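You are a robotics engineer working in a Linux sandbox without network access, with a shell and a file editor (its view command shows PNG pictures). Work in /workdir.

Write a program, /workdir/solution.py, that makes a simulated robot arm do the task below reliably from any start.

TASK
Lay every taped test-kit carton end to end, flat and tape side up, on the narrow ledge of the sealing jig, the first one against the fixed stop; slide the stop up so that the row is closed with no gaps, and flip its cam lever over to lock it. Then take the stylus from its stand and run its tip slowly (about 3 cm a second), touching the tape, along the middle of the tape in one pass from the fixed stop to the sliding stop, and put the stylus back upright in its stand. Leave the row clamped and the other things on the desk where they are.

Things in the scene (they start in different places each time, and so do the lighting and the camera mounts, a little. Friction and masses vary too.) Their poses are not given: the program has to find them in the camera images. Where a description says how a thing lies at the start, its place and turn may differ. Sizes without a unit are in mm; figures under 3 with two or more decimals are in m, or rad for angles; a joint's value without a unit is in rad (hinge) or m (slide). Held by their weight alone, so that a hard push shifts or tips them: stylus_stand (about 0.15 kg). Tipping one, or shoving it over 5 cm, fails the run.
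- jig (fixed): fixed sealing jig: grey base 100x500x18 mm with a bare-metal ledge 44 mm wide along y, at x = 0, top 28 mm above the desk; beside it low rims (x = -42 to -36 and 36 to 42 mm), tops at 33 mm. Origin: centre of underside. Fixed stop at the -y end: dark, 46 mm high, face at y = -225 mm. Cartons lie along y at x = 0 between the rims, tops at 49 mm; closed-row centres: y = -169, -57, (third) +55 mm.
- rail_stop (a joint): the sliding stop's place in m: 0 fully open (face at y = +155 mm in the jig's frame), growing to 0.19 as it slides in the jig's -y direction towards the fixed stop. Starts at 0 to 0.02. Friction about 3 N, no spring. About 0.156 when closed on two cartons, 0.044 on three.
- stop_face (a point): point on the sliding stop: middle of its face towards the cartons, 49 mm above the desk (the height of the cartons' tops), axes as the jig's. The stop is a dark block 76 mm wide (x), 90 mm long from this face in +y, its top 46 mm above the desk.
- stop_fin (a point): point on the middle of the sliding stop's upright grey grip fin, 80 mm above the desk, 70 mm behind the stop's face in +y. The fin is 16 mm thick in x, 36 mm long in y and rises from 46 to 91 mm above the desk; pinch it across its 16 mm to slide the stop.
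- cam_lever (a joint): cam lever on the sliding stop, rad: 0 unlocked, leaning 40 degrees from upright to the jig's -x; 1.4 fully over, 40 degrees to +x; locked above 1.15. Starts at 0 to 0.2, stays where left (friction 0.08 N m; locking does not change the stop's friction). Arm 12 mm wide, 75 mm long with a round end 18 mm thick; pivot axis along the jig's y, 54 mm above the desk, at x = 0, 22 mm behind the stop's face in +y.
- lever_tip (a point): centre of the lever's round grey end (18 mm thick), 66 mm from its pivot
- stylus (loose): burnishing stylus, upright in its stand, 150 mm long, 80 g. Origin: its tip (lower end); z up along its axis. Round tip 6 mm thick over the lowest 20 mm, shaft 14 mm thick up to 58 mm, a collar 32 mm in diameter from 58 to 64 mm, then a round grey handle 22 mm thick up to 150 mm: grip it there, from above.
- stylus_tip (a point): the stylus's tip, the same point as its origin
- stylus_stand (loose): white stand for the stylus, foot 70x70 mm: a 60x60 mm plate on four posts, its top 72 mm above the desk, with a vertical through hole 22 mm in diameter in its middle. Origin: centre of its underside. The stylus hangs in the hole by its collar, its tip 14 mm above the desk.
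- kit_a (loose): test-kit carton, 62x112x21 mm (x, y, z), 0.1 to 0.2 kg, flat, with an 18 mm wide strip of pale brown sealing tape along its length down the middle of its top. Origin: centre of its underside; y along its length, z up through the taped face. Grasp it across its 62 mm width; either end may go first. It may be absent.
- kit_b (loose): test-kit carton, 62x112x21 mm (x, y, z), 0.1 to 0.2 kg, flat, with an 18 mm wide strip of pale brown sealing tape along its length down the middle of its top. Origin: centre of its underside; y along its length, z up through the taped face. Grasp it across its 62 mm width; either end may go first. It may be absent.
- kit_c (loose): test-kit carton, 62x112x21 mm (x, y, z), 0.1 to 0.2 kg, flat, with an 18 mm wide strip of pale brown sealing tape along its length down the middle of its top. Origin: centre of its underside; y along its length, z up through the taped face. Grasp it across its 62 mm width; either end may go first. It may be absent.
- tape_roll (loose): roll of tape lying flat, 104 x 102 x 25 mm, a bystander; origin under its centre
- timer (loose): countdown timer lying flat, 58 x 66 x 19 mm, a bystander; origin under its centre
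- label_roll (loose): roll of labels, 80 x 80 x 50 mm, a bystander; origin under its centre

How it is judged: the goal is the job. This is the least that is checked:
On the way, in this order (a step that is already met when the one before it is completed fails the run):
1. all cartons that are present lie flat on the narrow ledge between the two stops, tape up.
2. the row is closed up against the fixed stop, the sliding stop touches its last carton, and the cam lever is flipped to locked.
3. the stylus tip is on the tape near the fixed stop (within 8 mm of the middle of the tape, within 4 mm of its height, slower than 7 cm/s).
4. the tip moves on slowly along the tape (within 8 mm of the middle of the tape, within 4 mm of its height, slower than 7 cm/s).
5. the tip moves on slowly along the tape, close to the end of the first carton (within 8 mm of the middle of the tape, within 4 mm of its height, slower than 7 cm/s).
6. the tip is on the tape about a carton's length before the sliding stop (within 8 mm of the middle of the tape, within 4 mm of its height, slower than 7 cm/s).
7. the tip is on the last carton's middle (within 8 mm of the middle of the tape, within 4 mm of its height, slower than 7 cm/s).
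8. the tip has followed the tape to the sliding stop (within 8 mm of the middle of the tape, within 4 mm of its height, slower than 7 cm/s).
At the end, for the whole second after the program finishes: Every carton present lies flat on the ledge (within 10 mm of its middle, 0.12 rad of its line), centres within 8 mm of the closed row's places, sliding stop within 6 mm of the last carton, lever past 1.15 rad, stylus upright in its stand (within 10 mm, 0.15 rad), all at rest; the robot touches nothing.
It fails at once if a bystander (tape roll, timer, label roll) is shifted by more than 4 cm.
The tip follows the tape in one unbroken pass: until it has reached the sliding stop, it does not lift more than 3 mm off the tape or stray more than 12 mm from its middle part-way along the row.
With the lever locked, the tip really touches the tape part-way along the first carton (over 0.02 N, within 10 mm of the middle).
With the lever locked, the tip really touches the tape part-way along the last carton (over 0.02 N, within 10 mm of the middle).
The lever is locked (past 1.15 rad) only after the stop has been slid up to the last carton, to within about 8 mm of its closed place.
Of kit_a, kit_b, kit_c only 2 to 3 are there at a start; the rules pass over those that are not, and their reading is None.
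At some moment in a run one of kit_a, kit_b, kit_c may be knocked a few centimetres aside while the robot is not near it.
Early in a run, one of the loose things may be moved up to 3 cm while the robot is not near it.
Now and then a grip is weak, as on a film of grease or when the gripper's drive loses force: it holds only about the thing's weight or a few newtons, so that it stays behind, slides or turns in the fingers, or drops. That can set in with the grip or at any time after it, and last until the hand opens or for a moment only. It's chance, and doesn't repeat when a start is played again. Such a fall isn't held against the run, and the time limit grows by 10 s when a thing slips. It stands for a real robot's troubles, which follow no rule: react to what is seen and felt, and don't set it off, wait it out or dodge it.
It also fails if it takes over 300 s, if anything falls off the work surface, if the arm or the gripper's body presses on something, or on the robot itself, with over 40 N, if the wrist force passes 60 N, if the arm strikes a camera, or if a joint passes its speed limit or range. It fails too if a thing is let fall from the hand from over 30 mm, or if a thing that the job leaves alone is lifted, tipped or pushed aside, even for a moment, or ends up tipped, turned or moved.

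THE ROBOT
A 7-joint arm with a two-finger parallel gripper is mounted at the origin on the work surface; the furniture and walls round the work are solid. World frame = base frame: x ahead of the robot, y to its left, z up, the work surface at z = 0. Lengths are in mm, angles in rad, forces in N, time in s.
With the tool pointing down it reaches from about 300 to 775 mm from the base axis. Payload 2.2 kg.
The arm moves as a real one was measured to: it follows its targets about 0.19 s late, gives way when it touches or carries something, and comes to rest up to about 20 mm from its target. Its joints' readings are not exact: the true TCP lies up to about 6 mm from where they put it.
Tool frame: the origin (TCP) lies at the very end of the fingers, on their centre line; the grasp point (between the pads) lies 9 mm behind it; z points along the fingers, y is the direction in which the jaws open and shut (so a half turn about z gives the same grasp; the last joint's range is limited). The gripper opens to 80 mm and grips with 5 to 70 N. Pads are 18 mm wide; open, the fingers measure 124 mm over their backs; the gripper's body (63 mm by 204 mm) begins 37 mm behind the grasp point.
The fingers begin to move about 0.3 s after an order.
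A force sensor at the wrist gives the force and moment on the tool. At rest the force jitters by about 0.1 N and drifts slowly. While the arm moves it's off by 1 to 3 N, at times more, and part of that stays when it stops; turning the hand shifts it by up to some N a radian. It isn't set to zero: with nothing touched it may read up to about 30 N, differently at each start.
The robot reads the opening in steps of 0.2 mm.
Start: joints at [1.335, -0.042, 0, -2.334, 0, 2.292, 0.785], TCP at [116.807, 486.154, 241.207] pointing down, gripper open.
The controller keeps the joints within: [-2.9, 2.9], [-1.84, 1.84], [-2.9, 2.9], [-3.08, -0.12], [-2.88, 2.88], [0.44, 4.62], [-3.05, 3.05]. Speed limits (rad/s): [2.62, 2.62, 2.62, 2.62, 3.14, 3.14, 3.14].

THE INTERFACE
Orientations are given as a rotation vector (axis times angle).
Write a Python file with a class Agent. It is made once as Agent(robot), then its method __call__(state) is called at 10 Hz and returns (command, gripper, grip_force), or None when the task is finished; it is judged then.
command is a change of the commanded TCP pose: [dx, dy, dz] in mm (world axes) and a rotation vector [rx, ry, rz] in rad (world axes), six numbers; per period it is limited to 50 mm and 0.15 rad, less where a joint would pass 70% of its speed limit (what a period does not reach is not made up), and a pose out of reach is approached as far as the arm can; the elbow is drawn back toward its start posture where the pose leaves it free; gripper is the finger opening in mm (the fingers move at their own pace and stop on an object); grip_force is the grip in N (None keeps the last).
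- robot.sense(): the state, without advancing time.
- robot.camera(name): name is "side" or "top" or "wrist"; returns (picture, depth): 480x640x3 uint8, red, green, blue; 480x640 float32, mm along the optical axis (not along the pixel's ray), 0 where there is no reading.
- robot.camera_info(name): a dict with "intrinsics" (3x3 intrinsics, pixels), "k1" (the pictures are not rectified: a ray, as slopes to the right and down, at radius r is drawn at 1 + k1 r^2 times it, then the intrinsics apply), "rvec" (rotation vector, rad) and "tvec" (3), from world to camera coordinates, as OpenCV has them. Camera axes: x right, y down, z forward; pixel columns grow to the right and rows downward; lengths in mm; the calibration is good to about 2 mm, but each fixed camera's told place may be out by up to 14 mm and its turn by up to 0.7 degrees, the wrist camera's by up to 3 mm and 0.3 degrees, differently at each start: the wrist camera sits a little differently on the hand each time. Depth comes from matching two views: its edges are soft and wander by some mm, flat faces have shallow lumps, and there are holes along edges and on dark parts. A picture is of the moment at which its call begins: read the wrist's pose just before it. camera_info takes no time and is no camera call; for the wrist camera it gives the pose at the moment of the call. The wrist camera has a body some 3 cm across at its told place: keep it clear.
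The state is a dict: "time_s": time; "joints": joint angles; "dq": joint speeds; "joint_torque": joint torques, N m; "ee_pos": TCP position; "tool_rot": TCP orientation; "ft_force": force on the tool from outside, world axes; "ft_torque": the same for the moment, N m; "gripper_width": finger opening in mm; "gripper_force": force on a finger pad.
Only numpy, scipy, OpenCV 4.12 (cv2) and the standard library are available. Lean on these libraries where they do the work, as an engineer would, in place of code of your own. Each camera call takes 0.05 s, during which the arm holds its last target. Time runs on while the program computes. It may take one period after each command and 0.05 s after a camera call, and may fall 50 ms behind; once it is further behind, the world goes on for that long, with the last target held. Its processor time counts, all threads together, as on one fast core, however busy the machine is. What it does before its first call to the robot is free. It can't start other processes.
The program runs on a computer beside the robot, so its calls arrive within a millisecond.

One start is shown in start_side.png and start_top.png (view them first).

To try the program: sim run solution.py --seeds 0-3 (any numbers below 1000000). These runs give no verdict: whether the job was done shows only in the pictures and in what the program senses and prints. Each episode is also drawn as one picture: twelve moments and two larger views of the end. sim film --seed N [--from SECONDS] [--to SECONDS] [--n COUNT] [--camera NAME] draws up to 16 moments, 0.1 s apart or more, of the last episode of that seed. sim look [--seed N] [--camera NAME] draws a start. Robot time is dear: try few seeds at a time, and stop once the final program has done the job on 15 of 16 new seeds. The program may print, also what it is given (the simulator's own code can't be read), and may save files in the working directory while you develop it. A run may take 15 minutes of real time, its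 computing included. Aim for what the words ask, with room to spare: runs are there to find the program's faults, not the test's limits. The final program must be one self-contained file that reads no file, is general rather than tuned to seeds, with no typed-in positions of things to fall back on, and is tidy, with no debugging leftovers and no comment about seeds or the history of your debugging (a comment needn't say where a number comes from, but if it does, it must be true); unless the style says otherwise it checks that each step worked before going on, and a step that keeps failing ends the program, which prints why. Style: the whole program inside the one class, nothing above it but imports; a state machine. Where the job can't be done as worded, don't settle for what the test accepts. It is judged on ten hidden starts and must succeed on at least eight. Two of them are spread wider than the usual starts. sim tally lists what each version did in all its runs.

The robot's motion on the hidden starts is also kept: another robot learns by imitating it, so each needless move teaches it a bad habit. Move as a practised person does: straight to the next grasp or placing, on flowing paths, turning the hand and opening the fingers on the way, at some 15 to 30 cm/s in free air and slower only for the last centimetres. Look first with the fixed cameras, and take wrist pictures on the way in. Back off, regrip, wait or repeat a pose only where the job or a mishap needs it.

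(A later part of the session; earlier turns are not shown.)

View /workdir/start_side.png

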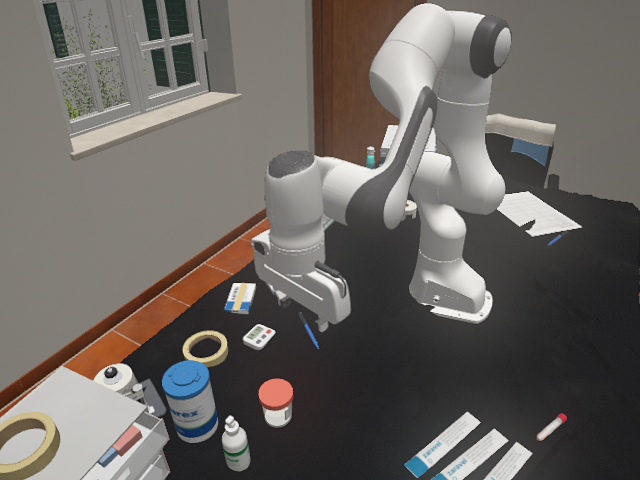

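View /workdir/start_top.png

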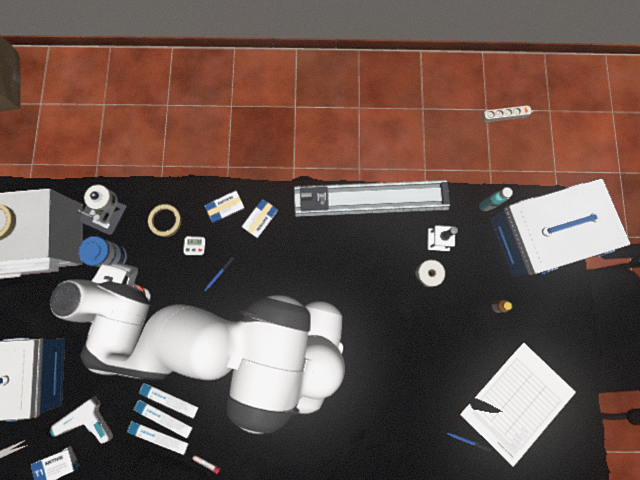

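```bash
cd /workdir; cat > solution.py <<'E'
import itertools
from collections import Counter, deque
from types import SimpleNamespace

import cv2
import numpy as np
from scipy.optimize import least_squares
from scipy.spatial.transform import Rotation


class Agent:
    """Lays the cartons in the jig, clamps the row and burnishes its tape.

    A state machine: each state is a generator that yields once per control period and
    returns the next state. Units are mm, rad, N and s. A pose is [x, y, z, yaw, pitch,
    roll]; zero angles point the fingers down with the wrist camera on the +x side.
    """

    DT = 0.1
    FAST = 280.0
    TURN_RATE = 1.3
    MAX_TRIES = 5

    LENGTH, WIDTH, THICK = 112.0, 62.0, 21.0      # carton
    LEDGE_Z, ROW_Z = 28.0, 49.0                   # jig frame
    FIXED_FACE, OPEN_FACE, JIG_END = -225.0, 155.0, 250.0
    FIN_Y, LEVER_Y = 70.0, 22.0                   # behind the sliding stop's face
    PLATE_Z, HANG_Z, STYLUS_LENGTH = 72.0, 14.0, 150.0

    CARTON_DEPTH = 12.0                           # fingertips below the top of what they hold
    STYLUS_DEPTH = 32.0
    PASS_SPEED, PASS_FORCE, PASS_MARGIN = 30.0, 2.5, 6.0

    def __init__(self, robot):
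        self.robot = robot
        self.machine = self.run()
        self.tries = Counter()
        self.rays = {}
        # Motion
        self.sensed = self.pose = self.ref = self.sent = None
        self.plan = np.zeros((0, 6))
        self.bias = np.zeros(6)
        self.adapt = np.ones(6)
        self.history = deque(maxlen=24)
        self.forces = deque(maxlen=3)
        self.opening, self.grip = 80.0, 35.0
        # Calibration
        self.mount = np.zeros(3)
        self.tilt = np.zeros(3)
        # Scene; what the top camera finds is kept in the jig's frame
        self.jig = self.top_jig = None
        self.jig_seen = self.end_seen = False
        self.faces = [self.OPEN_FACE - 20, self.OPEN_FACE]
        self.loose, self.seated = [], []
        self.low = self.tall = np.zeros((0, 3))
        self.stand = self.hole = None
        self.count = self.placed = 0
        self.row_end = self.FIXED_FACE
        self.held = None
        self.burnished = False

    def __call__(self, state):
        self.observe(state)
        try:
            next(self.machine)
        except StopIteration:
            return None
        return self.command(), self.opening, self.grip

    # ------------------------------------------------------------------ states

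    def run(self):
        state = self.start
        while state is not None:
            self.adapt[:] = 1
            state = yield from state()

    def retry(self, state, why):
        """The state that mends a failed step, or the end if the step keeps failing."""
        self.tries[why] += 1
        if self.tries[why] >= self.MAX_TRIES:
            print(f"Giving up: {why} ({self.tries[why]} times).")
            return None
        print(f"{self.sensed['time_s']:.1f} s: {why}; trying again.")
        return state

    def start(self):
        self.home = self.ref.copy()
        self.survey()
        if self.jig is None or self.stand is None or len(self.loose) < 2:
            yield
            return self.retry(self.start, "the jig, the stand or the cartons are not in sight")
        self.calibrate_mount(self.look())
        return self.pick_carton

    def find_carton(self):
        """Looks for what is left to lay, moving the arm out of the view only if need be."""
        self.survey()
        if not self.loose:
            self.travel(self.home)
            while len(self.plan) and not self.loose:
                yield from self.wait(5)
                self.survey()
        if self.loose:
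            return self.pick_carton
        if len(self.seated) == self.count:
            self.placed = self.count
            return self.grip_fin
        yield from self.wait(5)
        return self.retry(self.find_carton, "no carton lying tape up is in sight")

    def pick_carton(self):
        clutter = np.vstack([self.to_world(self.low), self.obstacles()])
        options = [self.choose_grasp(self.to_world(c.centre), c.yaw + self.jig[3], clutter)
                   for c in self.loose]
        grasp = min(options, key=lambda g: g.cost + 0.01 * np.linalg.norm(g.pose[:2] - self.pose[:2]))
        above = np.array([0, 0, 45, 0, 0, 0])
        self.opening = max(grasp.opening, self.opening)
        self.travel(grasp.pose + above)

        yield from self.until(lambda: self.near(60, 95, 0.4))
        found = False
        for reach in (60, 35, 15):
            view = self.look()
            carton = self.find_in(view, grasp.centre, 70)
            if carton is not None:
                if not self.jig_seen and not found:
                    self.jig[:2] += carton.centre[:2] - grasp.centre[:2]
                clutter = np.vstack([self.clutter_in(view), self.obstacles()])
                grasp = self.choose_grasp(carton.centre, carton.yaw, clutter, grasp)
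                self.opening = grasp.opening
                self.glide(grasp.pose + above, 120, 3)
                if found:
                    break
                found = True
            yield
            yield from self.until(lambda: self.near(reach / 3, reach / 1.5, 0.1))
        if not found:
            return self.retry(self.find_carton, "the carton is not where it was seen")

        yield from self.until(lambda: self.near(3, 30, 0.04))
        rest = self.force()
        self.glide(grasp.pose, 110, 4)
        yield from self.until(lambda: self.near(2.5, 3.5) or self.push(rest)[2] > 9, 8)
        if not self.near(5, 6):
            yield from self.back_off(60)
            return self.retry(self.find_carton, "the fingers did not get round the carton")
        if not (yield from self.pinch(self.WIDTH, 35)):
            yield from self.release(78)
            yield from self.back_off(60)
            return self.retry(self.find_carton, "the fingers missed the carton")
        self.held = grasp.held
        self.survey()
        return self.carry_carton

    def carry_carton(self):
        """Carries the carton to its place, measuring it and the jig on the way."""
        self.travel(self.slot_pose(self.slot_gap(), 22))
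        lifted = self.pose[2] + 25
        jig_end = np.array([0, self.JIG_END, self.LEDGE_Z])
        pictures = [lambda: self.pose[2] > lifted,
                    lambda: self.near(25, 70, 0.1),
                    lambda: self.near(5, 25, 0.05)]
        while pictures:
            if not self.holding(self.WIDTH):
                return self.carton_lost
            due = pictures[0]() or not len(self.plan)
            if due or (not self.end_seen and self.in_upper_view(self.to_world(jig_end))):
                view = self.look()
                self.fit_jig(view)
                if not self.measure_carton(view):
                    return self.carton_lost
                self.glide(self.slot_pose(self.slot_gap(), 22), 100, 4)
                if due:
                    pictures.pop(0)
            yield
        return self.lay_carton

    def carton_lost(self):
        self.halt()
        if self.holding(self.WIDTH):
            self.glide(self.shifted(z=self.THICK - self.goal()[2]), 100)
            rest = self.force()
            yield from self.until(lambda: self.push(rest)[2] > 5, 3)
            self.halt(here=True)
        yield from self.release(78)
        self.glide(self.shifted(z=max(0, 110 - self.goal()[2])), 200)
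        yield from self.until(lambda: self.near(10, 20))
        self.survey()
        if not self.loose:
            self.loose = [SimpleNamespace(centre=self.to_jig(c.centre), yaw=c.yaw - self.jig[3])
                          for c in self.cartons_in(self.look()) if c.centre[2] < self.THICK + 12]
        return self.retry(self.pick_carton if self.loose else self.find_carton,
                          "the carton slipped from the fingers")

    def lay_carton(self):
        """Lowers the carton between the rims and slides it up to the end of the row."""
        yield from self.until(lambda: self.near(2, 14, 0.025) or not self.holding(self.WIDTH), 15)
        rest = self.force()
        self.glide(self.slot_pose(self.slot_gap(), -3), 50, 3)
        while self.holding(self.WIDTH):
            height = self.to_jig(self.held_point())[2] - self.ROW_Z
            if height < 5:
                self.adapt[2] = 0
            if height < 1.5 or self.push(rest)[2] > 4 or self.stalled():
                break
            yield
        else:
            return self.carton_lost
        if height > 3.5:
            yield from self.back_off(35)
            return self.retry(self.carry_carton, "the carton did not sink between the rims")

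        self.adapt[:] = 0
        self.glide(self.slot_pose(self.slot_gap(final=True), -3), 40, 2)
        yield from self.until(lambda: self.push(rest)[1] > 7, 1)
        self.halt()
        yield from self.release(76)
        self.row_end = max(self.to_jig(self.laid)[1] + self.LENGTH / 2,
                           self.FIXED_FACE + (self.placed + 1) * self.LENGTH)
        self.placed += 1
        return self.grip_fin if self.placed == self.count else self.find_carton

    def grip_fin(self):
        face = np.mean(self.faces)
        self.travel(self.fin_pose(face, 30))
        yield from self.until(lambda: self.pose[2] > 80)
        self.opening = 50.0
        found = False
        for limits in ((45, 60), (8, 25)):
            yield from self.until(lambda: self.near(*limits))
            view = self.look()
            self.fit_jig(view)
            if self.measure_stop(view):
                found = True
                self.glide(self.fin_pose(self.faces[0], 30), 100, 3)
            yield
        if not found:
            yield from self.back_off(50)
            return self.retry(self.grip_fin, "the sliding stop's fin is not in sight")
        yield from self.until(lambda: self.near(4, 25))
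        self.glide(self.fin_pose(self.faces[0]), 100, 3)
        yield from self.until(lambda: self.near(3, 9), 8)
        if not (yield from self.pinch(16, 40)):
            yield from self.release(50)
            return self.retry(self.grip_fin, "the fingers missed the fin")
        return self.slide_stop

    def slide_stop(self):
        """Slides the stop until the row pushes back."""
        closed = self.FIXED_FACE + self.count * self.LENGTH
        rest = self.force()
        self.adapt[:] = 0
        self.glide(self.fin_pose(closed + 3), 140, 4)
        self.glide(self.fin_pose(closed - 25), 30, 2, max(0, len(self.plan) - 3))
        yield from self.until(lambda: self.push(rest)[1] > 13 or not self.holding(16), 3)
        firm = self.push(rest)[1] > 9
        self.halt(here=True)
        seen = self.measure_stop(self.look(), self.to_jig(self.pose[:3])[1] - self.FIN_Y)
        if seen and firm and abs(self.faces[0] - closed) < 5:
            return self.flip_lever
        yield from self.release(50)
        if seen and firm and self.faces[0] > closed + 8:
            return self.retry(self.grip_fin, "the stop meets something short of its place")
        return self.retry(self.grip_fin, "the stop did not close the row")

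    def flip_lever(self):
        """Pushes the lever over with the pad of one open finger."""
        def pad_at(x, z=101):
            return self.jig_pose([x + 40, self.faces[0] + self.LEVER_Y, z])

        if self.holding(16):
            yield from self.release(80, 14)
            beside = pad_at(-59)
            self.glide(self.jig_pose([-19, self.to_jig(self.pose[:3])[1], 101]), 100, 3)
            self.glide(beside, 110, 4, 4)
        else:
            self.opening = 80.0
            self.travel(pad_at(-59))
        yield from self.until(lambda: self.near(7, 5), 8)
        rest = self.force()
        self.glide(pad_at(22), 130, 4)
        self.glide(pad_at(38), 40, 2, len(self.plan) - 3)
        yield from self.until(lambda: self.to_jig(self.pose[:3])[0] > 40 + 15)
        self.adapt[0] = 0
        yield from self.until(lambda: self.push(rest)[0] < -6, 3)
        self.halt(here=True)
        self.adapt[0] = 1
        self.glide(pad_at(24, 150), 200, 3)
        yield from self.until(lambda: self.pose[2] > 112)
        if self.lever_angle(self.look()) < 1.25:
            return self.retry(self.flip_lever, "the lever is not over")
        return self.pick_stylus

    def pick_stylus(self):
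        top = self.to_world([*self.stand, self.HANG_Z + self.STYLUS_LENGTH])
        yaw = self.jig[3] + np.pi / 2
        self.travel(np.r_[top + [0, 0, 22], yaw, 0, 0], 205)
        self.opening = 56.0
        found = False
        for limits in ((70, 60), (12, 25), (4, 6)):
            yield from self.until(lambda: self.near(*limits))
            seen = self.find_stylus(self.look(), top)
            if seen is not None:
                top = seen
                self.glide(np.r_[top + [0, 0, 22], yaw, 0, 0], 100, 3)
                if found:
                    break
                found = True
            yield
        if not found:
            self.travel(self.jig_pose([0, 100, 220]))
            yield from self.until(lambda: self.near(30, 30))
            self.survey()
            return self.retry(self.pick_stylus, "the stylus is not standing where it was seen")
        yield from self.until(lambda: self.near(4, 20))
        self.glide(np.r_[top - [0, 0, self.STYLUS_DEPTH], yaw, 0, 0], 110, 4)
        yield from self.until(lambda: self.near(1.2, 3), 12)
        if not (yield from self.pinch(22, 60)):
            yield from self.release(56)
            return self.retry(self.pick_stylus, "the fingers missed the stylus")
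        self.held = self.in_hand(top - [0, 0, self.STYLUS_LENGTH], self.pose)
        return self.draw_stylus

    def draw_stylus(self):
        """Draws the stylus straight up out of its stand."""
        self.glide(self.shifted(z=12), 30, 2)
        self.glide(self.shifted(z=66), 110, 4, 4)
        yield from self.until(lambda: self.near(20, 16) or not self.holding(22))
        if self.holding(22):
            self.measure_stylus(self.look(), self.hole[2])
            if self.held_point()[2] < self.hole[2] - 20:
                return self.retry(self.return_stylus, "the stylus slid in the fingers")
            return self.touch_tape
        self.halt()
        yield from self.release(56)
        return self.retry(self.pick_stylus, "the stylus stayed behind")

    def touch_tape(self):
        """Brings the tip down on the tape beside the fixed stop."""
        yaw = self.jig[3] + np.pi / 2
        spot = np.array([0, self.faces[0] - self.count * self.LENGTH + self.PASS_MARGIN, self.ROW_Z])

        def tip_at(height):
            return self.hand_for(self.to_world(spot + [0, 0, height]), yaw)

        self.carry_stylus(tip_at(12))
        for limits in ((35, 40), (5, 12)):
            yield from self.until(lambda: self.near(*limits) or not self.holding(22))
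            view = self.look()
            if not self.measure_stylus(view, self.to_world(spot)[2]):
                return self.stylus_lost
            tape = self.tape_in(view, spot[1] + 10)
            if tape is not None:
                spot[[0, 2]] = tape
            self.glide(tip_at(12), 80, 3)
            yield
        yield from self.until(lambda: self.near(2, 6), 10)
        rest = self.force()
        self.glide(tip_at(3), 35, 2)
        self.glide(tip_at(-10), 14, 1, len(self.plan) - 1)
        yield from self.until(lambda: self.to_jig(self.held_point())[2] < spot[2] + 3)
        self.adapt[2] = 0
        yield from self.until(lambda: self.push(rest)[2] > 1.5
                              and self.to_jig(self.held_point())[2] < spot[2] + 2, 3)
        self.halt()
        if self.push(rest)[2] < 1.0:
            yield from self.back_off(25)
            return self.retry(self.return_stylus, "the tip did not meet the tape")
        self.tape, self.rest = spot, rest
        return self.burnish

    def burnish(self):
        """Runs the tip along the tape, steering by the camera and pressing by feel."""
        line, end = self.tape, self.faces[0] - self.PASS_MARGIN
        offset = self.to_jig(self.held_point())[2] - line[2]
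        speed, off_tape = 0.0, 0
        for tick in itertools.count(1):
            if not self.holding(22):
                return self.stylus_lost
            if tick % 8 == 0 or abs(self.to_jig(self.held_point())[2] - line[2] - offset) > 2.5:
                view = self.look()
                self.measure_stylus(view, self.to_world(line)[2])
                tape = self.tape_in(view, min(self.to_jig(self.held_point())[1], end - 45))
                if tape is not None:
                    line[[0, 2]] = tape
            tip = self.to_jig(self.held_point())
            height = tip[2] - line[2] - offset
            if tip[1] > end - 1.5:
                break
            off_tape = off_tape + 1 if height > 3 or abs(tip[0] - line[0]) > 10 else 0
            if off_tape > 2 or self.stylus_lean() > 0.6 or tick > 250:
                yield from self.back_off(25)
                return self.retry(self.return_stylus, "the tip left the tape")

            aim = self.to_jig(self.ref[:3] + self.rotation(self.ref) @ self.held.point)
            speed = min(speed + 10, self.PASS_SPEED, max(0, end - aim[1]) / self.DT)
            lift = 0.25 * (self.push(self.rest)[2] - self.PASS_FORCE)
            if height > 1:
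                lift = min(lift, 0) - 0.5 * (height - 1)
            step = [np.clip(0.3 * (line[0] - aim[0]), -0.7, 0.7), speed * self.DT, np.clip(lift, -1.5, 1)]
            self.ref[:3] += self.yawed(self.jig[3]) @ step
            yield
        self.burnished = True
        self.halt(here=True)
        return self.return_stylus

    def return_stylus(self):
        """Lowers the stylus into its hole until the collar sits on the plate."""
        yaw = self.jig[3] + np.pi / 2
        drop = self.PLATE_Z - self.HANG_Z
        inside = (np.linalg.norm((self.held_point() - self.hole)[:2]) < 12
                  and self.held_point()[2] < self.hole[2])
        if not inside:
            self.carry_stylus(self.hand_for(self.hole + [0, 0, 10], yaw))
            for limits in ((70, 50), (6, 15)):
                yield from self.until(lambda: self.near(*limits) or not self.holding(22))
                view = self.look()
                if not self.measure_stylus(view, self.hole[2]):
                    return self.stylus_lost
                self.find_hole(view, self.hole)
                self.glide(self.hand_for(self.hole + [0, 0, 10], yaw), 80, 3)
                yield
            yield from self.until(lambda: self.near(2.5, 10), 15)
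        rest = self.force()
        self.glide(self.hand_for(self.hole - [0, 0, drop - 8], yaw), 60, 3)
        self.glide(self.hand_for(self.hole - [0, 0, drop + 4], yaw), 25, 1, max(0, len(self.plan) - 2))

        def short():
            return self.held_point()[2] - self.hole[2] + drop

        yield from self.until(lambda: short() < 1 or self.push(rest)[2] > (4 if short() > 6 else 2), 5)
        self.halt(here=True)
        if short() > 8 and self.holding(22):
            yield from self.back_off(drop + 14 - short())
            return self.retry(self.return_stylus, "the stylus caught on the plate")
        yield from self.release(56)
        return self.finish if self.burnished else self.pick_stylus

    def stylus_lost(self):
        self.halt()
        yield from self.release(56)
        return self.retry(self.pick_stylus, "the stylus slipped from the fingers")

    def finish(self):
        self.glide(self.shifted(z=70), 180, 4)
        yield from self.until(lambda: self.near(5, 8))
        top = self.find_stylus(self.look(), self.hole + [0, 0, 92])
        if top is None or np.linalg.norm((top - self.hole)[:2]) > 10:
            print("Giving up: the stylus is not upright in its stand.")
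        else:
            print(f"Done: {self.count} cartons clamped and burnished.")
        yield from self.wait(2)
        return None

    # ------------------------------------------------------------------ steps shared by states

    def wait(self, periods):
        for _ in range(periods):
            yield

    def until(self, condition, patience=10):
        """Waits for a condition, but no more than `patience` periods past the planned motion."""
        while not condition() and (len(self.plan) or patience > 0):
            patience -= not len(self.plan)
            yield

    def pinch(self, width, force):
        """Closes the fingers; true if they stop on something of that width."""
        self.opening, self.grip = 0.0, force
        for period in range(20):
            before = self.sensed["gripper_width"]
            yield
            if period >= 3:
                self.adapt[:] = 0
                if abs(self.sensed["gripper_width"] - before) < 0.5 and before < width + 4:
                    break
        return self.holding(width)

    def release(self, opening, gain=6):
        """Opens the fingers and waits until they have parted by `gain`."""
        free = min(self.sensed["gripper_width"] + gain, opening - 2)
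        self.opening = float(opening)
        for _ in range(15):
            if self.held is not None:
                self.laid = self.held_point()
            if self.sensed["gripper_width"] >= free:
                break
            yield
        self.held = None
        self.adapt[:] = 1

    def back_off(self, height):
        self.halt(here=True)
        self.adapt[:] = 1
        self.glide(self.shifted(z=height), 120, 3)
        yield from self.until(lambda: self.near(10, 8))

    def holding(self, width):
        return self.opening == 0 and abs(self.sensed["gripper_width"] - width) < 4

    def force(self):
        return np.mean(self.forces, axis=0)

    def push(self, rest):
        """The force on the tool since `rest` was read, in the jig's axes."""
        return (self.sensed["ft_force"] - rest) @ self.yawed(self.jig[3])

    def stalled(self):
        self.idle = 0 if len(self.plan) else getattr(self, "idle", 0) + 1
        return self.idle > 8

    # ------------------------------------------------------------------ motion

    def observe(self, state):
        """Reads the arm, and learns the offset by which it misses its delayed targets."""
        self.sensed = state
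        self.forces.append(state["ft_force"])
        self.pose = self.pose_of(state["ee_pos"], self.hand_rotation(state),
                                 None if self.ref is None else self.ref[3])
        now = state["time_s"]
        if self.ref is None:
            self.ref, self.sent = self.pose.copy(), self.pose.copy()
        else:
            self.history.append(np.r_[now - self.DT, self.history[-1][1:]])
        self.history.append(np.r_[now, self.sent])

        # The arm answers like a damped oscillator behind a dead time.
        lags = np.arange(0.01, 0.8, 0.02)
        response = np.exp(-6.0 * lags) * np.sin(9.2 * lags)
        past = np.array(self.history)
        expected = np.array([np.interp(now - 0.095 - lags, past[:, 0], column) @ response
                             for column in past[:, 1:].T]) / response.sum()
        miss = expected - self.pose
        if self.held is not None:
            swing = self.rotation(expected - self.bias) - self.rotation(self.pose)
            miss[:2] += (swing @ self.held.point)[:2]
        limit = np.array([20, 20, 20, 0.06, 0.06, 0.06])
        self.bias = np.clip(self.bias + 0.4 * self.adapt * (miss - self.bias), -limit, limit)

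    def command(self):
        if len(self.plan):
            self.ref += self.plan[0]
            self.plan = self.plan[1:]
        step = self.ref + self.bias - self.sent
        step[:3] /= max(1, np.linalg.norm(step[:3]) / 45)
        step[3:] /= max(1, np.linalg.norm(step[3:]) / 0.145)
        turn = self.rotation(self.sent + step) @ self.rotation(self.sent).T
        self.sent = self.sent + step
        return np.r_[step[:3], Rotation.from_matrix(turn).as_rotvec()]

    def goal(self):
        return self.ref + self.plan.sum(axis=0)

    def shifted(self, z):
        return self.goal() + [0, 0, z, 0, 0, 0]

    def near(self, across, height, turn=np.inf):
        """Whether the hand, or the point that it holds, is this near to its goal."""
        goal = self.goal()
        error = self.pose - goal
        if self.held is not None:
            error[:2] += ((self.rotation(self.pose) - self.rotation(goal)) @ self.held.point)[:2]
        return np.linalg.norm(error[:2]) < across and abs(error[2]) < height and abs(error[3]) < turn

    def stroke(self, change, speed, ramp):
        """The steps of one smooth straight stroke; `ramp` periods go to speeding up."""
        seconds = max(np.linalg.norm(change[:3]) / speed, np.linalg.norm(change[3:]) / self.TURN_RATE)
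        shares = np.convolve(np.ones(max(1, int(np.ceil(seconds / self.DT)))), np.hanning(ramp + 2)[1:-1])
        return np.outer(shares / shares.sum(), change)

    @staticmethod
    def overlay(plan, steps, delay):
        total = np.zeros((max(len(plan), delay + len(steps)), 6))
        total[:len(plan)] = plan
        total[delay:delay + len(steps)] += steps
        return total

    def glide(self, goal, speed, ramp=4, delay=0):
        """Adds a stroke to those under way, so that together they end at the goal."""
        self.plan = self.overlay(self.plan, self.stroke(goal - self.goal(), speed, ramp), delay)

    def halt(self, here=False):
        """Drops the planned motion; `here` also takes back what the arm has yet to follow."""
        self.plan = self.plan[:0]
        if here:
            self.ref[:3] = self.pose[:3]

    def travel(self, goal, least=115):
        """Up, across and down in one arc, its corners cut as far as the obstacles allow."""
        start, points = self.goal(), self.obstacles()
        opening = max(self.sensed["gripper_width"], self.opening)
        margin = np.clip(self.clearance(np.array([start, goal]), points, opening).min() - 2, 0, 18)
        across = self.stroke((goal - start) * [1, 1, 0, 1, 1, 1], self.FAST, 5)
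        up = np.array([0, 0, 1.0, 0, 0, 0])

        def path_of(plan):
            return self.ref + np.cumsum(plan, axis=0)

        def safe(plan):
            path = path_of(plan)
            if self.clearance(path, points, opening).min() < margin:
                return False
            for end, rise in ((start, 4.0), (goal, 1.5)):
                away = np.linalg.norm((path - end)[:, [0, 1, 3]] * [1, 1, 80], axis=1)
                funnel = np.minimum(end[2] + rise * (away - 3), min(end[2] + 55, least) - 1)
                if np.any((path[:, 2] < funnel) & (away < 150) & (away > 3)):
                    return False
            return True

        for height in (least, max(least, 150), max(least, 200)):
            height = max(height, start[2], goal[2])
            lift = self.overlay(self.plan, self.stroke(up * (height - start[2]), 240, 4), 0)
            down = self.stroke(up * (goal[2] - height), 170, 5)
            for leave in range(len(lift) + 1):
                over = self.overlay(lift, across, leave)
                if safe(over):
                    break
            else:
                continue
            for sink in range(leave, len(over) + 1):
                if safe(self.overlay(over, down, sink)):
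                    break
            self.plan = self.overlay(over, down, sink)
            return
        self.plan = self.overlay(over, down, len(over))

    def carry_stylus(self, goal):
        """Like travel, with the tip kept over the stand and the lever."""
        hang = goal[2] - (goal[:3] + self.rotation(goal) @ self.held.point)[2]
        height = max(self.hole[2] + 22 + hang, self.goal()[2])
        self.glide(self.shifted(z=height - self.goal()[2]), 160, 3)
        leave = max(0, len(self.plan) - 2)
        self.glide(np.r_[goal[:2], height, goal[3:]], 230, 5, leave)
        self.glide(goal, 90, 4, max(leave, len(self.plan) - 4))

    # ------------------------------------------------------------------ frames

    @staticmethod
    def yawed(angle):
        return Rotation.from_euler("z", angle).as_matrix()

    @staticmethod
    def rotation(pose):
        return Rotation.from_euler("ZYX", pose[..., 3:]).as_matrix() * [1, -1, -1]

    @staticmethod
    def pose_of(position, rotation, yaw=None):
        """The pose, its yaw taken within half a turn of `yaw`."""
        angles = Rotation.from_matrix(rotation * [1, -1, -1]).as_euler("ZYX")
        if yaw is not None:
            angles[0] = yaw + (angles[0] - yaw + np.pi) % (2 * np.pi) - np.pi
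        return np.r_[position, angles]

    def hand_rotation(self, state):
        """The hand's orientation, with the tilt that the joint readings miss."""
        bearing = self.yawed(np.arctan2(state["ee_pos"][1], state["ee_pos"][0]))
        return (Rotation.from_rotvec(bearing @ self.tilt) * Rotation.from_rotvec(state["tool_rot"])).as_matrix()

    def to_world(self, points):
        return np.asarray(points, float) @ self.yawed(self.jig[3]).T + self.jig[:3]

    def to_jig(self, points, jig=None):
        jig = self.jig if jig is None else jig
        return (points - jig[:3]) @ self.yawed(jig[3])

    def jig_pose(self, point):
        """The hand at a point of the jig's frame, its jaws opening across the ledge."""
        return np.r_[self.to_world(point), self.jig[3] + np.pi / 2, 0, 0]

    def fin_pose(self, face, height=0):
        return self.jig_pose([0, face + self.FIN_Y + 3, 73 + height])

    def in_hand(self, point, pose):
        """An upright thing at a world point, as the hand at `pose` would hold it."""
        rotation = self.rotation(pose)
        return SimpleNamespace(point=(point - pose[:3]) @ rotation, axes=rotation.T @ self.yawed(pose[3]))

    def hand_for(self, point, yaw, held=None):
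        """The hand's pose that brings the held thing upright to a world point."""
        held = held or self.held
        rotation = self.yawed(yaw) @ held.axes.T
        return self.pose_of(point - rotation @ held.point, rotation, yaw)

    def held_point(self):
        """The middle of the held carton's top, or the held stylus's tip."""
        return self.pose[:3] + self.rotation(self.pose) @ self.held.point

    def stylus_lean(self):
        return np.arccos(min(1, (self.rotation(self.pose) @ self.held.axes)[2, 2]))

    # ------------------------------------------------------------------ grasps and clearances

    def slot_pose(self, gap, height, held=None):
        point = self.to_world([0, self.row_end + self.LENGTH / 2 + gap, self.ROW_Z + height])
        return self.hand_for(point, self.jig[3] + np.pi / 2, held)

    def slot_gap(self, final=False):
        """How far from the row's end the carton comes down, or, if final, is slid to."""
        gap = 4 if self.end_seen or self.placed else 12
        if final:
            gap = self.FIXED_FACE + self.placed * self.LENGTH - self.row_end - gap / 2
        room = self.faces[0] - self.row_end - self.LENGTH - 3
        gaps = np.arange(gap, max(gap + 1, min(room, 70)), 3.0)
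        poses = np.array([self.slot_pose(g, 0) for g in gaps])
        return gaps[np.argmax(np.minimum(self.clearance(poses, self.stylus_outline(), 76), 3))]

    def stylus_outline(self):
        angles = np.linspace(0, 2 * np.pi, 8, endpoint=False)
        ring = np.c_[12 * np.cos(angles), 12 * np.sin(angles), np.zeros(8)]
        return self.to_world(ring + [*self.stand, self.HANG_Z + self.STYLUS_LENGTH])

    def obstacles(self):
        """World points on the tops of all that stands taller than the row."""
        fin = itertools.product((-8, 8), self.FIN_Y + np.linspace(-18, 18, 4), [91])
        lever = [(r * np.sin(a) + dx, self.LEVER_Y + dy, 63 + r * np.cos(a))
                 for a in (-0.7, -0.5) for r in (35, 66) for dx in (-8, 8) for dy in (-9, 9)]
        stop = np.vstack([list(fin), lever])
        points = np.vstack([self.tall] + [stop + [0, face, 0] for face in self.faces])
        return np.vstack([self.to_world(points), self.stylus_outline()])

    def clearance(self, poses, points, opening):
        """For each pose, the least distance from the points to the hand and a carton in it."""
        jaw = opening / 2
        # Tool frame, mirrored in y: x from, x to, y from, y to, and how far down it reaches.
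        boxes = [(-10, 10, jaw, jaw + 15, 0), (-12, 12, jaw, jaw + 25, -22),
                 (-32, 32, 0, 102, -46), (30, 92, 0, 38, -73)]
        if self.held is not None:
            x, _, z = self.held.point
            boxes.append((x - self.LENGTH / 2, x + self.LENGTH / 2, 0, self.WIDTH / 2, z + self.THICK))
        local = (points - poses[:, None, :3]) @ self.rotation(poses)
        x, y, z = local[..., 0], abs(local[..., 1]), local[..., 2]
        least = np.full(len(poses), 100.0)
        for x0, x1, y0, y1, z1 in boxes:
            gaps = np.array([np.maximum(x0 - x, x - x1), np.maximum(y0 - y, y - y1), z - z1])
            distance = np.linalg.norm(np.maximum(gaps, 0), axis=0) + np.minimum(gaps.max(axis=0), 0)
            least = np.minimum(least, distance.min(axis=1, initial=100))
        return least

    def choose_grasp(self, centre, yaw, clutter, before=None):
        """The plainest grasp that leaves the hand room both here and at the jig."""
        local = (clutter - centre) @ self.yawed(yaw)
        own = (abs(local[:, 0]) < self.LENGTH / 2 + 9) & (abs(local[:, 1]) < self.WIDTH / 2 + 9)
        reach = np.where(clutter[:, 2] > 50, 170, 85)
        clutter = clutter[~own & (np.linalg.norm(local[:, :2], axis=1) < reach)]
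        obstacles = self.obstacles()
        along = self.jig[3] + np.pi / 2
        middle = along if before is None else before.pose[3]
        yaw = middle + (yaw - middle + np.pi / 2) % np.pi - np.pi / 2
        yaws = [y for y in (yaw, yaw - np.pi, yaw + np.pi)
                if y == yaw or (before is None and abs(y - along) < 2.0)]

        def effort(choice):
            turn, offset, pitch, opening = choice
            cost = 3 * abs(turn - along) + 0.15 * abs(offset) + 30 * abs(pitch) + 0.4 * (78 - opening)
            return cost + (3 if before is not None and choice[1:3] != before.choice[1:3] else 0)

        best = None
        offsets = (0, -10, 10, -20, 20, -30, 30, -38, 38)
        for choice in sorted(itertools.product(yaws, offsets, (0, -0.25, 0.25), (78, 70)), key=effort):
            if best is not None and effort(choice) >= best.cost:
                break
            turn, offset, pitch, opening = choice
            place = centre + self.yawed(turn) @ [offset, 0, 6 * abs(pitch) - self.CARTON_DEPTH]
            pose = np.r_[place, turn, pitch, 0]
            held = self.in_hand(centre, pose)
            room = np.r_[self.clearance(pose[None], clutter, opening),
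                         self.clearance(self.slot_pose(4, 0, held)[None], obstacles, 76)]
            cost = effort(choice) + 2.5 * np.maximum([6, 10] - room, 0).sum()
            if best is None or cost < best.cost:
                best = SimpleNamespace(pose=pose, opening=float(opening), held=held, centre=centre,
                                       choice=choice, cost=cost, room=room)
        return best

    # ------------------------------------------------------------------ pictures

    def capture(self, name, stride):
        """A picture, with its rays and its points in the camera's frame (NaN in holes)."""
        info = self.robot.camera_info(name)
        rgb, depth = self.robot.camera(name)
        if name not in self.rays:
            pixels = np.dstack(np.meshgrid(np.arange(0.0, 640, stride), np.arange(0.0, 480, stride)))
            slopes = cv2.undistortPoints(pixels.reshape(-1, 1, 2), info["intrinsics"],
                                         np.array([info["k1"], 0, 0, 0])).reshape(pixels.shape)
            self.rays[name] = np.dstack([slopes, np.ones(pixels.shape[:2])]).astype(np.float32)
        depth = depth[::stride, ::stride]
        axes = Rotation.from_rotvec(info["rvec"]).as_matrix().T
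        red, green, blue = rgb[::stride, ::stride].astype(np.float32).transpose(2, 0, 1)
        value = np.maximum(np.maximum(red, green), blue)
        tape = ((np.minimum(red, green) - blue > 0.1 * value) & (value > 80)
                & (green > 0.75 * red) & (green < 1.06 * red))
        return SimpleNamespace(
            axes=axes, eye=-axes @ info["tvec"], rays=self.rays[name], value=value, tape=tape,
            grey=value - np.minimum(np.minimum(red, green), blue) < 0.25 * value,
            points=self.rays[name] * np.where(depth > 0, depth, np.nan)[..., None])

    @staticmethod
    def moved(points, axes, origin):
        return cv2.transform(points, np.c_[axes, origin])

    @staticmethod
    def blobs(mask, least):
        """The masks of the connected parts of at least so many pixels."""
        count, labels, stats, _ = cv2.connectedComponentsWithStats(mask.astype(np.uint8))
        return [labels == k for k in range(1, count) if stats[k, cv2.CC_STAT_AREA] >= least]

    @staticmethod
    def rectangle(points):
        """Centre, length, width and direction of the least rectangle round the points."""
        centre, (a, b), degrees = cv2.minAreaRect(points[:, :2].astype(np.float32))
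        return np.array(centre), max(a, b), min(a, b), np.radians(degrees + (90 if b > a else 0))

    @staticmethod
    def fit_plane(points):
        """Centroid and upward normal, with outliers left out."""
        for _ in range(3):
            centre = points.mean(axis=0, dtype=float)
            normal = np.linalg.eigh(np.cov(points.T))[1][:, 0]
            error = abs((points - centre) @ normal)
            points = points[error <= 3 * np.median(error)]
        return centre, normal * np.sign(normal[2])

    @staticmethod
    def thinned(points, cell):
        """The highest point in each square cell."""
        points = points[np.argsort(-points[:, 2])]
        cells = np.floor(points[:, :2] / cell).astype(int) @ [10000, 1]
        return points[np.unique(cells, return_index=True)[1]]

    # ------------------------------------------------------------------ top camera

    def survey(self):
        """Finds the jig, the cartons, the stand and the clutter with the top camera."""
        view = self.capture("top", 1)
        world = self.moved(view.points, view.axes, view.eye)
        if self.top_jig is None:
            desk = world[(abs(world[..., 2]) < 45) & (view.value < 70)][::20]
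            centre, normal = self.fit_plane(desk)
            self.top_level = Rotation.from_rotvec(np.cross(normal, [0, 0, 1])).as_matrix()
            self.top_height = (view.eye - centre) @ normal
        axes, eye = self.top_level @ view.axes, np.r_[view.eye[:2], self.top_height]
        world, rays = self.moved(view.points, axes, eye), self.moved(view.rays, axes, np.zeros(3))
        z = world[..., 2]

        def on_plane(mask, height):
            return eye + rays[mask] * (height - eye[2]) / rays[mask][:, 2:]

        if self.top_jig is None:
            self.top_jig = self.locate_jig(view, z, on_plane)
            if self.top_jig is None:
                return
            self.jig = self.top_jig.copy()

        self.loose, self.seated = [], []
        for blob in self.blobs(view.tape & ~(z > 75) & ~(z < -30), 60):
            for height in (self.ROW_Z, self.THICK):
                centre, length, width, yaw = self.rectangle(self.to_jig(on_plane(blob, height), self.top_jig))
                on_jig = abs(centre[0]) < 60 and abs(centre[1]) < self.JIG_END
                if on_jig:
                    break
            number = round(length / self.LENGTH)
            if not number or width > 28 or abs(length - number * self.LENGTH) > 16:
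                continue
            for k in range(number):
                middle = centre + (k - (number - 1) / 2) * self.LENGTH * np.array([np.cos(yaw), np.sin(yaw)])
                square = on_jig and abs(middle[0]) < 8 and abs(np.cos(yaw)) < 0.12
                carton = SimpleNamespace(centre=np.r_[middle, height], yaw=yaw)
                (self.seated if square else self.loose).append(carton)
        self.count = min(3, max(self.count, len(self.loose) + len(self.seated)))

        for blob in self.blobs((abs(z - self.PLATE_Z) < 16) & (view.value > 150) & view.grey, 120):
            centre, length, width, _ = self.rectangle(on_plane(blob, self.PLATE_Z))
            handle = (np.linalg.norm(world[..., :2] - centre, axis=2) < 22) & (abs(z - 150) < 30)
            if 48 < width and length < 76 and handle.sum() > 12:
                self.stand = self.to_jig(np.r_[centre, 0], self.top_jig)[:2]

        reachable = (world[..., 0] > 100) & (np.linalg.norm(world[..., :2], axis=2) < 900)
        bright = view.value > np.median(view.value[abs(z) < 15]) + 45
        self.low = self.to_jig(on_plane(reachable & bright & (abs(z - 25) < 35), self.THICK), self.top_jig)
        if not self.jig_seen and self.stand is not None:
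            solid = cv2.erode((reachable & (z > 58) & (z < 200)).astype(np.uint8), np.ones((3, 3))) > 0
            tall = self.thinned(self.to_jig(world[solid], self.top_jig), 16)
            on_jig = (abs(tall[:, 0]) < 70) & (abs(tall[:, 1]) < self.JIG_END + 20)
            self.tall = tall[~on_jig & (np.linalg.norm(tall[:, :2] - self.stand, axis=1) > 55)]

    def locate_jig(self, view, z, on_plane):
        """[x, y, z, yaw] of the jig: a long grey bar, then the bright ledge along its middle."""
        mask = view.grey & (view.value > 60) & ~(z < 5) & ~(z > 125)
        points, values = on_plane(mask, self.LEDGE_Z), view.value[mask]
        cell, half = 6.0, 48
        xs, ys = np.arange(-200, 1100, cell), np.arange(-900, 900, cell)
        grid = (np.histogram2d(points[:, 0], points[:, 1], (xs, ys))[0] > 1).astype(np.float32)
        gx, gy = np.mgrid[-half:half + 1, -half:half + 1] * cell
        matches = []
        for yaw in np.arange(-0.6, 0.61, 0.04):
            across, along = abs(gx * np.cos(yaw) + gy * np.sin(yaw)), abs(gy * np.cos(yaw) - gx * np.sin(yaw))
            bar = (across < 50) & (along < self.JIG_END)
            rim = (across < 70) & (along < self.JIG_END + 20) & ~bar
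            template = (bar / bar.sum() - 0.7 * rim / rim.sum()).astype(np.float32)
            _, score, _, (col, row) = cv2.minMaxLoc(cv2.matchTemplate(grid, template, cv2.TM_CCORR))
            matches.append((score, xs[row + half] + cell / 2, ys[col + half] + cell / 2, 0, yaw))
        if max(matches)[0] < 0.5:
            return None
        jig = np.array(max(matches)[1:])
        for _ in range(2):
            local = self.to_jig(points, jig)
            lane = (abs(local[:, 0]) < 31) & (abs(local[:, 1] + 45) < 160)
            level = cv2.threshold(values[lane].astype(np.uint8), 0, 1, cv2.THRESH_OTSU)[0]
            ledge = local[lane & (values > level)]
            slope, across = np.polyfit(ledge[:, 1], ledge[:, 0], 1)
            jig = np.r_[jig[:3] + self.yawed(jig[3]) @ [across, 0, 0], jig[3] - slope]
        return jig

    # ------------------------------------------------------------------ wrist camera

    def look(self):
        """A wrist picture, with its points in the tool's frame and in the world."""
        state = self.robot.sense()
        view = self.capture("wrist", 2)
        read = Rotation.from_rotvec(state["tool_rot"]).as_matrix()
        view.axes, view.eye = read.T @ view.axes, (view.eye - state["ee_pos"]) @ read + self.mount
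        view.tool = self.moved(view.points, view.axes, view.eye)
        view.state = state
        self.lens = view.axes, view.eye
        self.place_view(view)
        return view

    def place_view(self, view):
        view.hand = self.hand_rotation(view.state)
        view.world = self.moved(view.tool, view.hand, view.state["ee_pos"])

    def level(self, view, normal):
        """Learns the hand's unread tilt from the normal of a face known to be level."""
        if normal[2] > np.cos(0.04):
            x, y, _ = view.state["ee_pos"]
            self.tilt += 0.6 * np.cross(normal, [0, 0, 1]) @ self.yawed(np.arctan2(y, x))
            self.place_view(view)

    def calibrate_mount(self, view):
        """Finds the camera's true seat from the open fingers' pads: 17.6 wide, 18 long."""
        x, y, z = view.tool[np.isfinite(view.tool[..., 2])].T
        pad = (abs(z + 10) < 5) & (abs(abs(y) - 47) < 4) & (abs(x - 9) < 5)
        shelf = (abs(z + 18) < 4.5) & (abs(abs(y) - 44) < 2) & (abs(x) < 4)
        inner = [(abs(z + 11) < 4) & (abs(y - side) < 5) & (abs(x) < 4) for side in (-40, 40)]
        if min(m.sum() for m in (pad, shelf, *inner)) > 10:
            self.mount = np.clip([8.8 - np.median(x[pad]), -np.mean([np.median(y[m]) for m in inner]),
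                                  -18 - np.median(z[shelf])], -3.5, 3.5)

    def slopes_of(self, tool_point):
        axes, eye = self.lens
        ray = (tool_point - eye) @ axes
        return ray[:2] / ray[2]

    def in_upper_view(self, point):
        """Whether the wrist camera sees a point beyond the end of a held carton."""
        right, down = self.slopes_of((point - self.pose[:3]) @ self.rotation(self.pose))
        return abs(right) < 0.7 and -0.55 < down < -0.2

    def cartons_in(self, view):
        """The cartons whose tape shows: the middle of the top, its axes and its yaw."""
        cartons = []
        valid = np.isfinite(view.tool[..., 2])
        corner, far_corner = view.rays[0, 0, :2], view.rays[-1, -1, :2]
        for blob in self.blobs(cv2.morphologyEx(view.tape.astype(np.uint8), cv2.MORPH_OPEN, np.ones((3, 3))), 200):
            if (blob & valid).sum() < 150:
                continue
            centre, normal = self.fit_plane(view.world[blob & valid][::2])
            if normal[2] < 0.6:
                continue
            points = view.world[valid & (view.value > 80)][::2] - centre
            _, length, _, yaw = self.rectangle(view.world[blob & valid])
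            local = points @ self.yawed(yaw)
            face = (abs(points @ normal) < 2.5) & (abs(local[:, 0]) < length / 2) & (abs(local[:, 1]) < 27)
            if face.sum() < 100:
                continue
            middle, normal = self.fit_plane(points[face])
            centre = centre + middle
            eye = view.state["ee_pos"] + view.hand @ view.eye
            rays = view.rays[blob] @ (view.hand @ view.axes).T
            strip = eye + rays * ((centre - eye) @ normal / (rays @ normal))[:, None]
            flat = Rotation.align_vectors([normal], [[0, 0, 1]])[0].as_matrix()
            middle, length, width, yaw = self.rectangle((strip - centre) @ flat)
            if not (14 < width < 24 and 35 < length < self.LENGTH + 8):
                continue
            axes, centre = flat @ self.yawed(yaw), centre + flat @ [*middle, 0]

            # An end counts only if the camera sees past it.
            shifts = []
            for sign in (-1, 1):
                past = (centre + sign * (length / 2 + 4) * axes[:, 0] - view.state["ee_pos"]) @ view.hand
                col, row = (self.slopes_of(past) - corner) / (far_corner - corner) * (np.array(blob.shape[::-1]) - 1)
                if 0 <= row < blob.shape[0] and 0 <= col < blob.shape[1]:
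                    if not view.tool[int(row), int(col), 2] < past[2] - 10:
                        shifts.append(sign * (length - self.LENGTH) / 2)
            if len(shifts) == 2 and length < self.LENGTH - 10:
                continue
            if shifts:
                centre = centre + np.mean(shifts) * axes[:, 0]
            cartons.append(SimpleNamespace(centre=centre, axes=axes, ends=len(shifts),
                                           yaw=np.arctan2(axes[1, 0], axes[0, 0])))
        return cartons

    def find_in(self, view, expected, radius):
        """The carton lying nearest to the expected place."""
        cartons = [c for c in self.cartons_in(view) if c.ends and np.linalg.norm(c.centre - expected) < radius]
        if not cartons:
            return None
        carton = min(cartons, key=lambda c: np.linalg.norm(c.centre - expected))
        local = (carton.centre - view.state["ee_pos"]) @ view.hand
        self.level(view, carton.axes[:, 2])
        carton.centre = view.state["ee_pos"] + view.hand @ local
        return carton

    def clutter_in(self, view):
        z = view.world[..., 2]
        mask = (view.tool[..., 2] > 8) & (z > 10) & (z < 200) & ((z > 32) | (view.value > 100))
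        return self.thinned(view.world[cv2.erode(mask.astype(np.uint8), np.ones((3, 3))) > 0][::3], 4)

    def measure_carton(self, view):
        """Updates how the carton sits in the hand; false if it is gone or hangs askew."""
        for carton in self.cartons_in(view):
            point = (carton.centre - view.state["ee_pos"]) @ view.hand
            axes = view.hand.T @ carton.axes
            if axes[0, 0] < 0:
                axes = axes * [-1, -1, 1]
            if abs(point[1]) < 8 and abs(point[2] - self.held.point[2]) < 20:
                if not carton.ends:
                    point += axes[:, 0] * ((self.held.point - point) @ axes[:, 0])
                self.held = SimpleNamespace(point=point, axes=axes)
                return abs(axes[2, 0]) < 0.5
        return False

    def fit_jig(self, view):
        """Matches the jig's cross-section to the picture, and finds its open end if that shows."""
        mask = (view.tool[..., 2] > 16) & view.grey & (view.value > 70) & (abs(view.world[..., 2] - 26) < 18)
        points = view.world[mask]
        reach = 12 if self.jig_seen else 40
        local = self.to_jig(points)
        lane = (abs(local[:, 0]) < 50 + reach) & (abs(local[:, 1] - 10) < (235 if self.end_seen else 270))
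        if lane.sum() < 500:
            return
        local = local[lane][::1 + lane.sum() // 6000]
        middle, span = np.median(local[:, 1]), np.ptp(np.percentile(local[:, 1], [5, 95]))

        def section(x):
            return np.select([abs(x) < 22, abs(x) < 36, abs(x) < 42, abs(x) < 50], [28, 18, 33, 18], np.nan)

        xs, zs = np.arange(-50 - reach, 50.1 + reach, 0.5), np.arange(6, 45.1, 0.5)
        tx, tz = np.meshgrid(np.arange(-49.75, 50, 0.5), np.arange(14.25, 37, 0.5), indexing="ij")
        template = (np.exp(-0.5 * (tz - section(tx)) ** 2) * np.where(abs(abs(tx) - 39) < 3, 2, 1)).astype(np.float32)
        matches = []
        for slope in np.arange(-0.03, 0.031, 0.005) if span > 90 else [0]:
            x = local[:, 0] - slope * (local[:, 1] - middle)
            counts = np.histogram2d(x, local[:, 2], (xs, zs))[0].astype(np.float32)
            _, score, _, (col, row) = cv2.minMaxLoc(cv2.matchTemplate(counts, template, cv2.TM_CCORR))
            matches.append((score, slope, xs[row] + 50, zs[col] - 14))
        _, slope, dx, dz = max(matches)
        x = local[:, 0] - slope * (local[:, 1] - middle) - dx
        rest = local[:, 2] - dz - section(x)
        fits = abs(rest) < 2
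        if fits.mean() < 0.45 or np.ptp(x[fits]) < 40:
            return
        pivot = self.to_world([dx, middle, dz + np.median(rest[fits])])
        yaw = self.jig[3] - slope * min(1, span / 250)
        self.jig = np.r_[pivot - self.yawed(yaw) @ [0, middle, 0], yaw]
        self.jig_seen = True

        if not self.end_seen:
            local = self.to_jig(points)
            raised = (abs(local[:, 2] - section(local[:, 0])) < 2.5) & (local[:, 2] > 24) & (local[:, 1] < 290)
            every = self.to_jig(view.world[view.tool[..., 2] > 16])
            if raised.sum() > 80:
                end = np.sort(local[raised, 1])[-12]
                beyond = (abs(every[:, 0]) < 42) & (abs(every[:, 1] - end - 10) < 5) & (every[:, 2] < 24)
                if abs(end - self.JIG_END) < 40 and beyond.sum() > 80:
                    self.jig[:3] = self.to_world([0, end - self.JIG_END, 0])
                    self.end_seen = True

    def measure_stop(self, view, expected=None):
        """Finds the sliding stop's face from the back end of its fin."""
        expected = np.mean(self.faces) if expected is None else expected
        x, y, z = self.to_jig(view.world[np.isfinite(view.world[..., 2])]).T
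        fin = (abs(x) < 6) & (abs(z - 90) < 4) & (abs(y - expected - self.FIN_Y - 10) < 45)
        if fin.sum() < 40:
            return False
        self.faces = [np.percentile(y[fin], 99) - 17.5 - self.FIN_Y]
        return True

    def lever_angle(self, view):
        x, y, z = self.to_jig(view.world[view.tool[..., 2] > 2]).T
        knob = (abs(y - self.faces[0] - self.LEVER_Y) < 12) & (abs(np.hypot(x, z - 54) - 66) < 11) & (z > 90)
        if knob.sum() < 30:
            return 0.0
        return 0.7 + np.arcsin(np.clip(np.mean(np.percentile(x[knob], [2, 98])) / 66, -1, 1))

    def find_hole(self, view, expected):
        """Updates the hole's place from the stand's plate, if the whole outline shows."""
        around = np.linalg.norm(view.world[..., :2] - expected[:2], axis=2) < 80
        plate = around & (abs(view.world[..., 2] - self.PLATE_Z) < 9) & (view.value > 120)
        if plate.sum() < 300:
            return False
        centre, normal = self.fit_plane(view.world[plate])
        self.level(view, normal)
        height = np.median(view.world[plate][:, 2])
        plate = cv2.morphologyEx((plate & (abs(view.world[..., 2] - height) < 2.5)).astype(np.uint8),
                                 cv2.MORPH_OPEN, np.ones((2, 2))) > 0
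        centre, length, width, _ = self.rectangle(view.world[plate & np.isfinite(view.world[..., 2])])
        if width < 56 or length > 65:
            return False
        self.hole = np.r_[centre, height]
        return True

    def find_stylus(self, view, expected):
        """The middle of the top of the stylus standing near the expected place."""
        plate = self.find_hole(view, expected)
        around = (np.linalg.norm(view.world[..., :2] - expected[:2], axis=2) < 60) & (view.tool[..., 2] > 3)
        points = view.world[around & (abs(view.world[..., 2] - expected[2]) < 12)]
        if len(points) < 100:
            return None
        height = np.percentile(points[:, 2], 70)
        disc = points[abs(points[:, 2] - height) < 1.5]
        centre = np.median(disc, axis=0)
        disc = disc[np.linalg.norm(disc - centre, axis=1) < 14]
        low, high = np.percentile(disc[:, :2], [2, 98], axis=0)
        if np.any(abs(high - low - 20) < 0) or np.any(abs(high - low - 20) > 4):
            return None
        top = np.r_[(low + high) / 2, np.median(disc[:, 2])]
        if not plate:
            self.hole = top - [0, 0, self.HANG_Z + self.STYLUS_LENGTH - self.PLATE_Z]
        return top

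    def measure_stylus(self, view, floor):
        """Fits the stylus's shape to what hangs below the fingers; false if it is not there."""
        x, y, z = view.tool.transpose(2, 0, 1)
        points = view.tool[(abs(y) < 18) & (z > 3) & (np.hypot(x, z) < 95) & (view.world[..., 2] > floor + 5)]
        handle = points[abs(np.linalg.norm(points - [0, 0, -9], axis=1) - 30) < 8]
        if len(handle) < 30 or not self.holding(22):
            return False
        points = points[::1 + len(points) // 400].astype(float)

        def frame(guess):
            side, front, reach, pitch, roll = guess
            axes = Rotation.from_euler("yx", [pitch, roll]).as_matrix() * [1, -1, -1]
            return SimpleNamespace(point=[front, side, -9] - reach * axes[:, 2], axes=axes)

        def distances(guess):
            held = frame(guess)
            local = (points - held.point) @ held.axes
            radius, along = np.hypot(local[:, 0], local[:, 1]), local[:, 2]
            gaps = np.array([[radius - r, np.maximum(low - along, along - high)]
                             for r, low, high in ((7, 20, 58), (16, 58, 64), (11, 60, 150))])
            return (np.linalg.norm(np.maximum(gaps, 0), axis=1) + np.minimum(gaps.max(axis=1), 0)).min(axis=0)

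        middle = np.median(handle, axis=0)
        pitch = np.arctan2(middle[0], middle[2] + 9) - np.arcsin(9 / 30)
        guess = min(([0, 0, reach, pitch + turn, 0] for reach in range(100, 150, 4) for turn in (-0.08, 0, 0.08)),
                    key=lambda g: np.minimum(abs(distances(g)), 4).sum())
        fit = least_squares(lambda g: np.r_[distances(g), 100 * g[4]], guess, loss="cauchy", f_scale=0.7,
                            x_scale=[1, 1, 1, 0.02, 0.02], max_nfev=12)
        if np.mean(abs(fit.fun) < 1.5) > 0.6:
            self.held = frame(fit.x)
        return True

    def tape_in(self, view, start):
        """[x, z] in the jig's frame of the tape's middle over the stretch from y = `start`."""
        points = self.to_jig(view.world[view.tape & np.isfinite(view.world[..., 2])])
        x, y, z = points.T
        points = points[(abs(x) < 25) & (abs(z - self.ROW_Z) < 8) & (y > start + 15) & (y < start + 45)]
        if len(points) < 60:
            return None
        left, right = np.percentile(points[:, 0], [3, 97])
        if abs(right - left - 17) > 4:
            return None
        return np.array([(left + right) / 2, np.median(points[:, 2])])
E
cat > tail.py <<'E'


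import pickle, time, os
Base = Agent
class Rec:
    def __init__(s, r, out): s.r, s.out = r, out
    def sense(s): return s.r.sense()
    def camera_info(s, n): return s.r.camera_info(n)
    def camera(s, n):
        st, i = s.r.sense(), s.r.camera_info(n); p = s.r.camera(n)
        s.out.append((n, st, i, p[0], p[1])); return p
class Agent(Base):
    def __init__(s, robot):
        s.pics, s.log, s.name, s.ev = [], [], '', []
        np.set_printoptions(precision=2, suppress=True, linewidth=200)
        Base.__init__(s, Rec(robot, s.pics))
        for n in 'start find_carton pick_carton carry_carton carton_lost lay_carton grip_fin slide_stop flip_lever pick_stylus draw_stylus touch_tape burnish return_stylus stylus_lost finish lift_stylus check_row'.split():
            if hasattr(s, n): setattr(s, n, s.wrap(n, getattr(s, n)))
        f = lambda a: np.round(a, 2)
        show = dict(
            survey=lambda r: ([(f(c.centre), f(c.yaw)) for c in s.loose], [f(c.centre) for c in s.seated], s.stand, s.count, s.top_jig),
            calibrate_mount=lambda r: s.mount,
            find_in=lambda r: r and (r.centre, f(r.yaw), r.ends, s.tilt*1000),
            choose_grasp=lambda r: (f(r.choice), r.room, f(r.cost)),
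            fit_jig=lambda r: (s.jig*[1,1,1,1000], s.jig_seen, s.end_seen),
            measure_carton=lambda r: (r, s.held.point, s.held.axes[:,0]*1000, s.held.axes[:,2]*1000),
            measure_stop=lambda r: (r, f(s.faces)), lever_angle=lambda r: f(r),
            find_hole=lambda r: (r, s.hole, s.tilt*1000), find_stylus=lambda r: r,
            measure_stylus=lambda r: (r, s.held.point, s.held.axes[:,2]*1000), tape_in=lambda r: r, travel=lambda r: (len(s.plan), s.goal()))
        for n, g in show.items():
            if hasattr(s, n): setattr(s, n, s.spy(n, getattr(s, n), g))
    def spy(s, n, f, g):
        def h(*a, **k):
            t = time.process_time(); r = f(*a, **k); t = time.process_time()-t
            s.ev.append('   %.2f #%d %s %dms %s' % (s.sensed['time_s'], len(s.pics)-1, n, t*1000, str(g(r)).replace('array','').replace('np.float64',''))); return r
        return h
    def wrap(s, n, f):
        def g():
            s.name = n; s.ev.append('%.2f == %s pose %s err %s row_end %.1f' % (s.sensed['time_s'], n, s.pose[:4], (s.pose-s.goal())[:3], s.row_end))
            return (yield from f())
        return g
    def __call__(s, st):
        try: r = Base.__call__(s, st)
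        except Exception:
            import traceback; traceback.print_exc(); print(traceback.format_exc()); r = None
        s.log.append(dict(st=st, name=s.name, ref=s.ref.copy(), pose=s.pose.copy(), bias=s.bias.copy(), goal=s.goal(),
                          tip=None if s.held is None else s.to_jig(s.held_point())))
        if r is None or (st['time_s'] > 200):
            k = 0
            while os.path.exists('d/run_%d.pkl' % k): k += 1
            key = '%d' % (abs(s.pics[0][2]['tvec'].sum())*100 % 100000)
            open('d/ev_%s.txt' % key, 'w').write('\n'.join(s.ev)+'\n')
            pickle.dump((s.log, s.pics), open('d/run_%s.pkl' % key, 'wb')); print('key', key); return None
        return r
E
cat > go.sh <<'E'
cat solution.py tail.py > dev.py; sim run dev.py --seeds $1
E
cat > off.py <<'E'
from u import *
import glob,time
from solution import Agent
class Fake:
    def __init__(s,d): s.d=d
    def sense(s): return s.d['st']
    def camera_info(s,n): return s.d[n][0]
    def camera(s,n): return s.d[n][1:]
for f in sorted(glob.glob('d/start*')):
    d=pickle.load(open(f,'rb'));a=Agent(Fake(d));t=time.time();print(a(d['st']),time.time()-t)
    print(a.top_jig,a.loose,a.stand,a.mount,len(a.tall),len(a.low),a.top_height,R.from_matrix(a.top_level).as_rotvec(),a.goal())
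    print(a.ref+np.cumsum(a.plan,0))
E
python3 off.py
```

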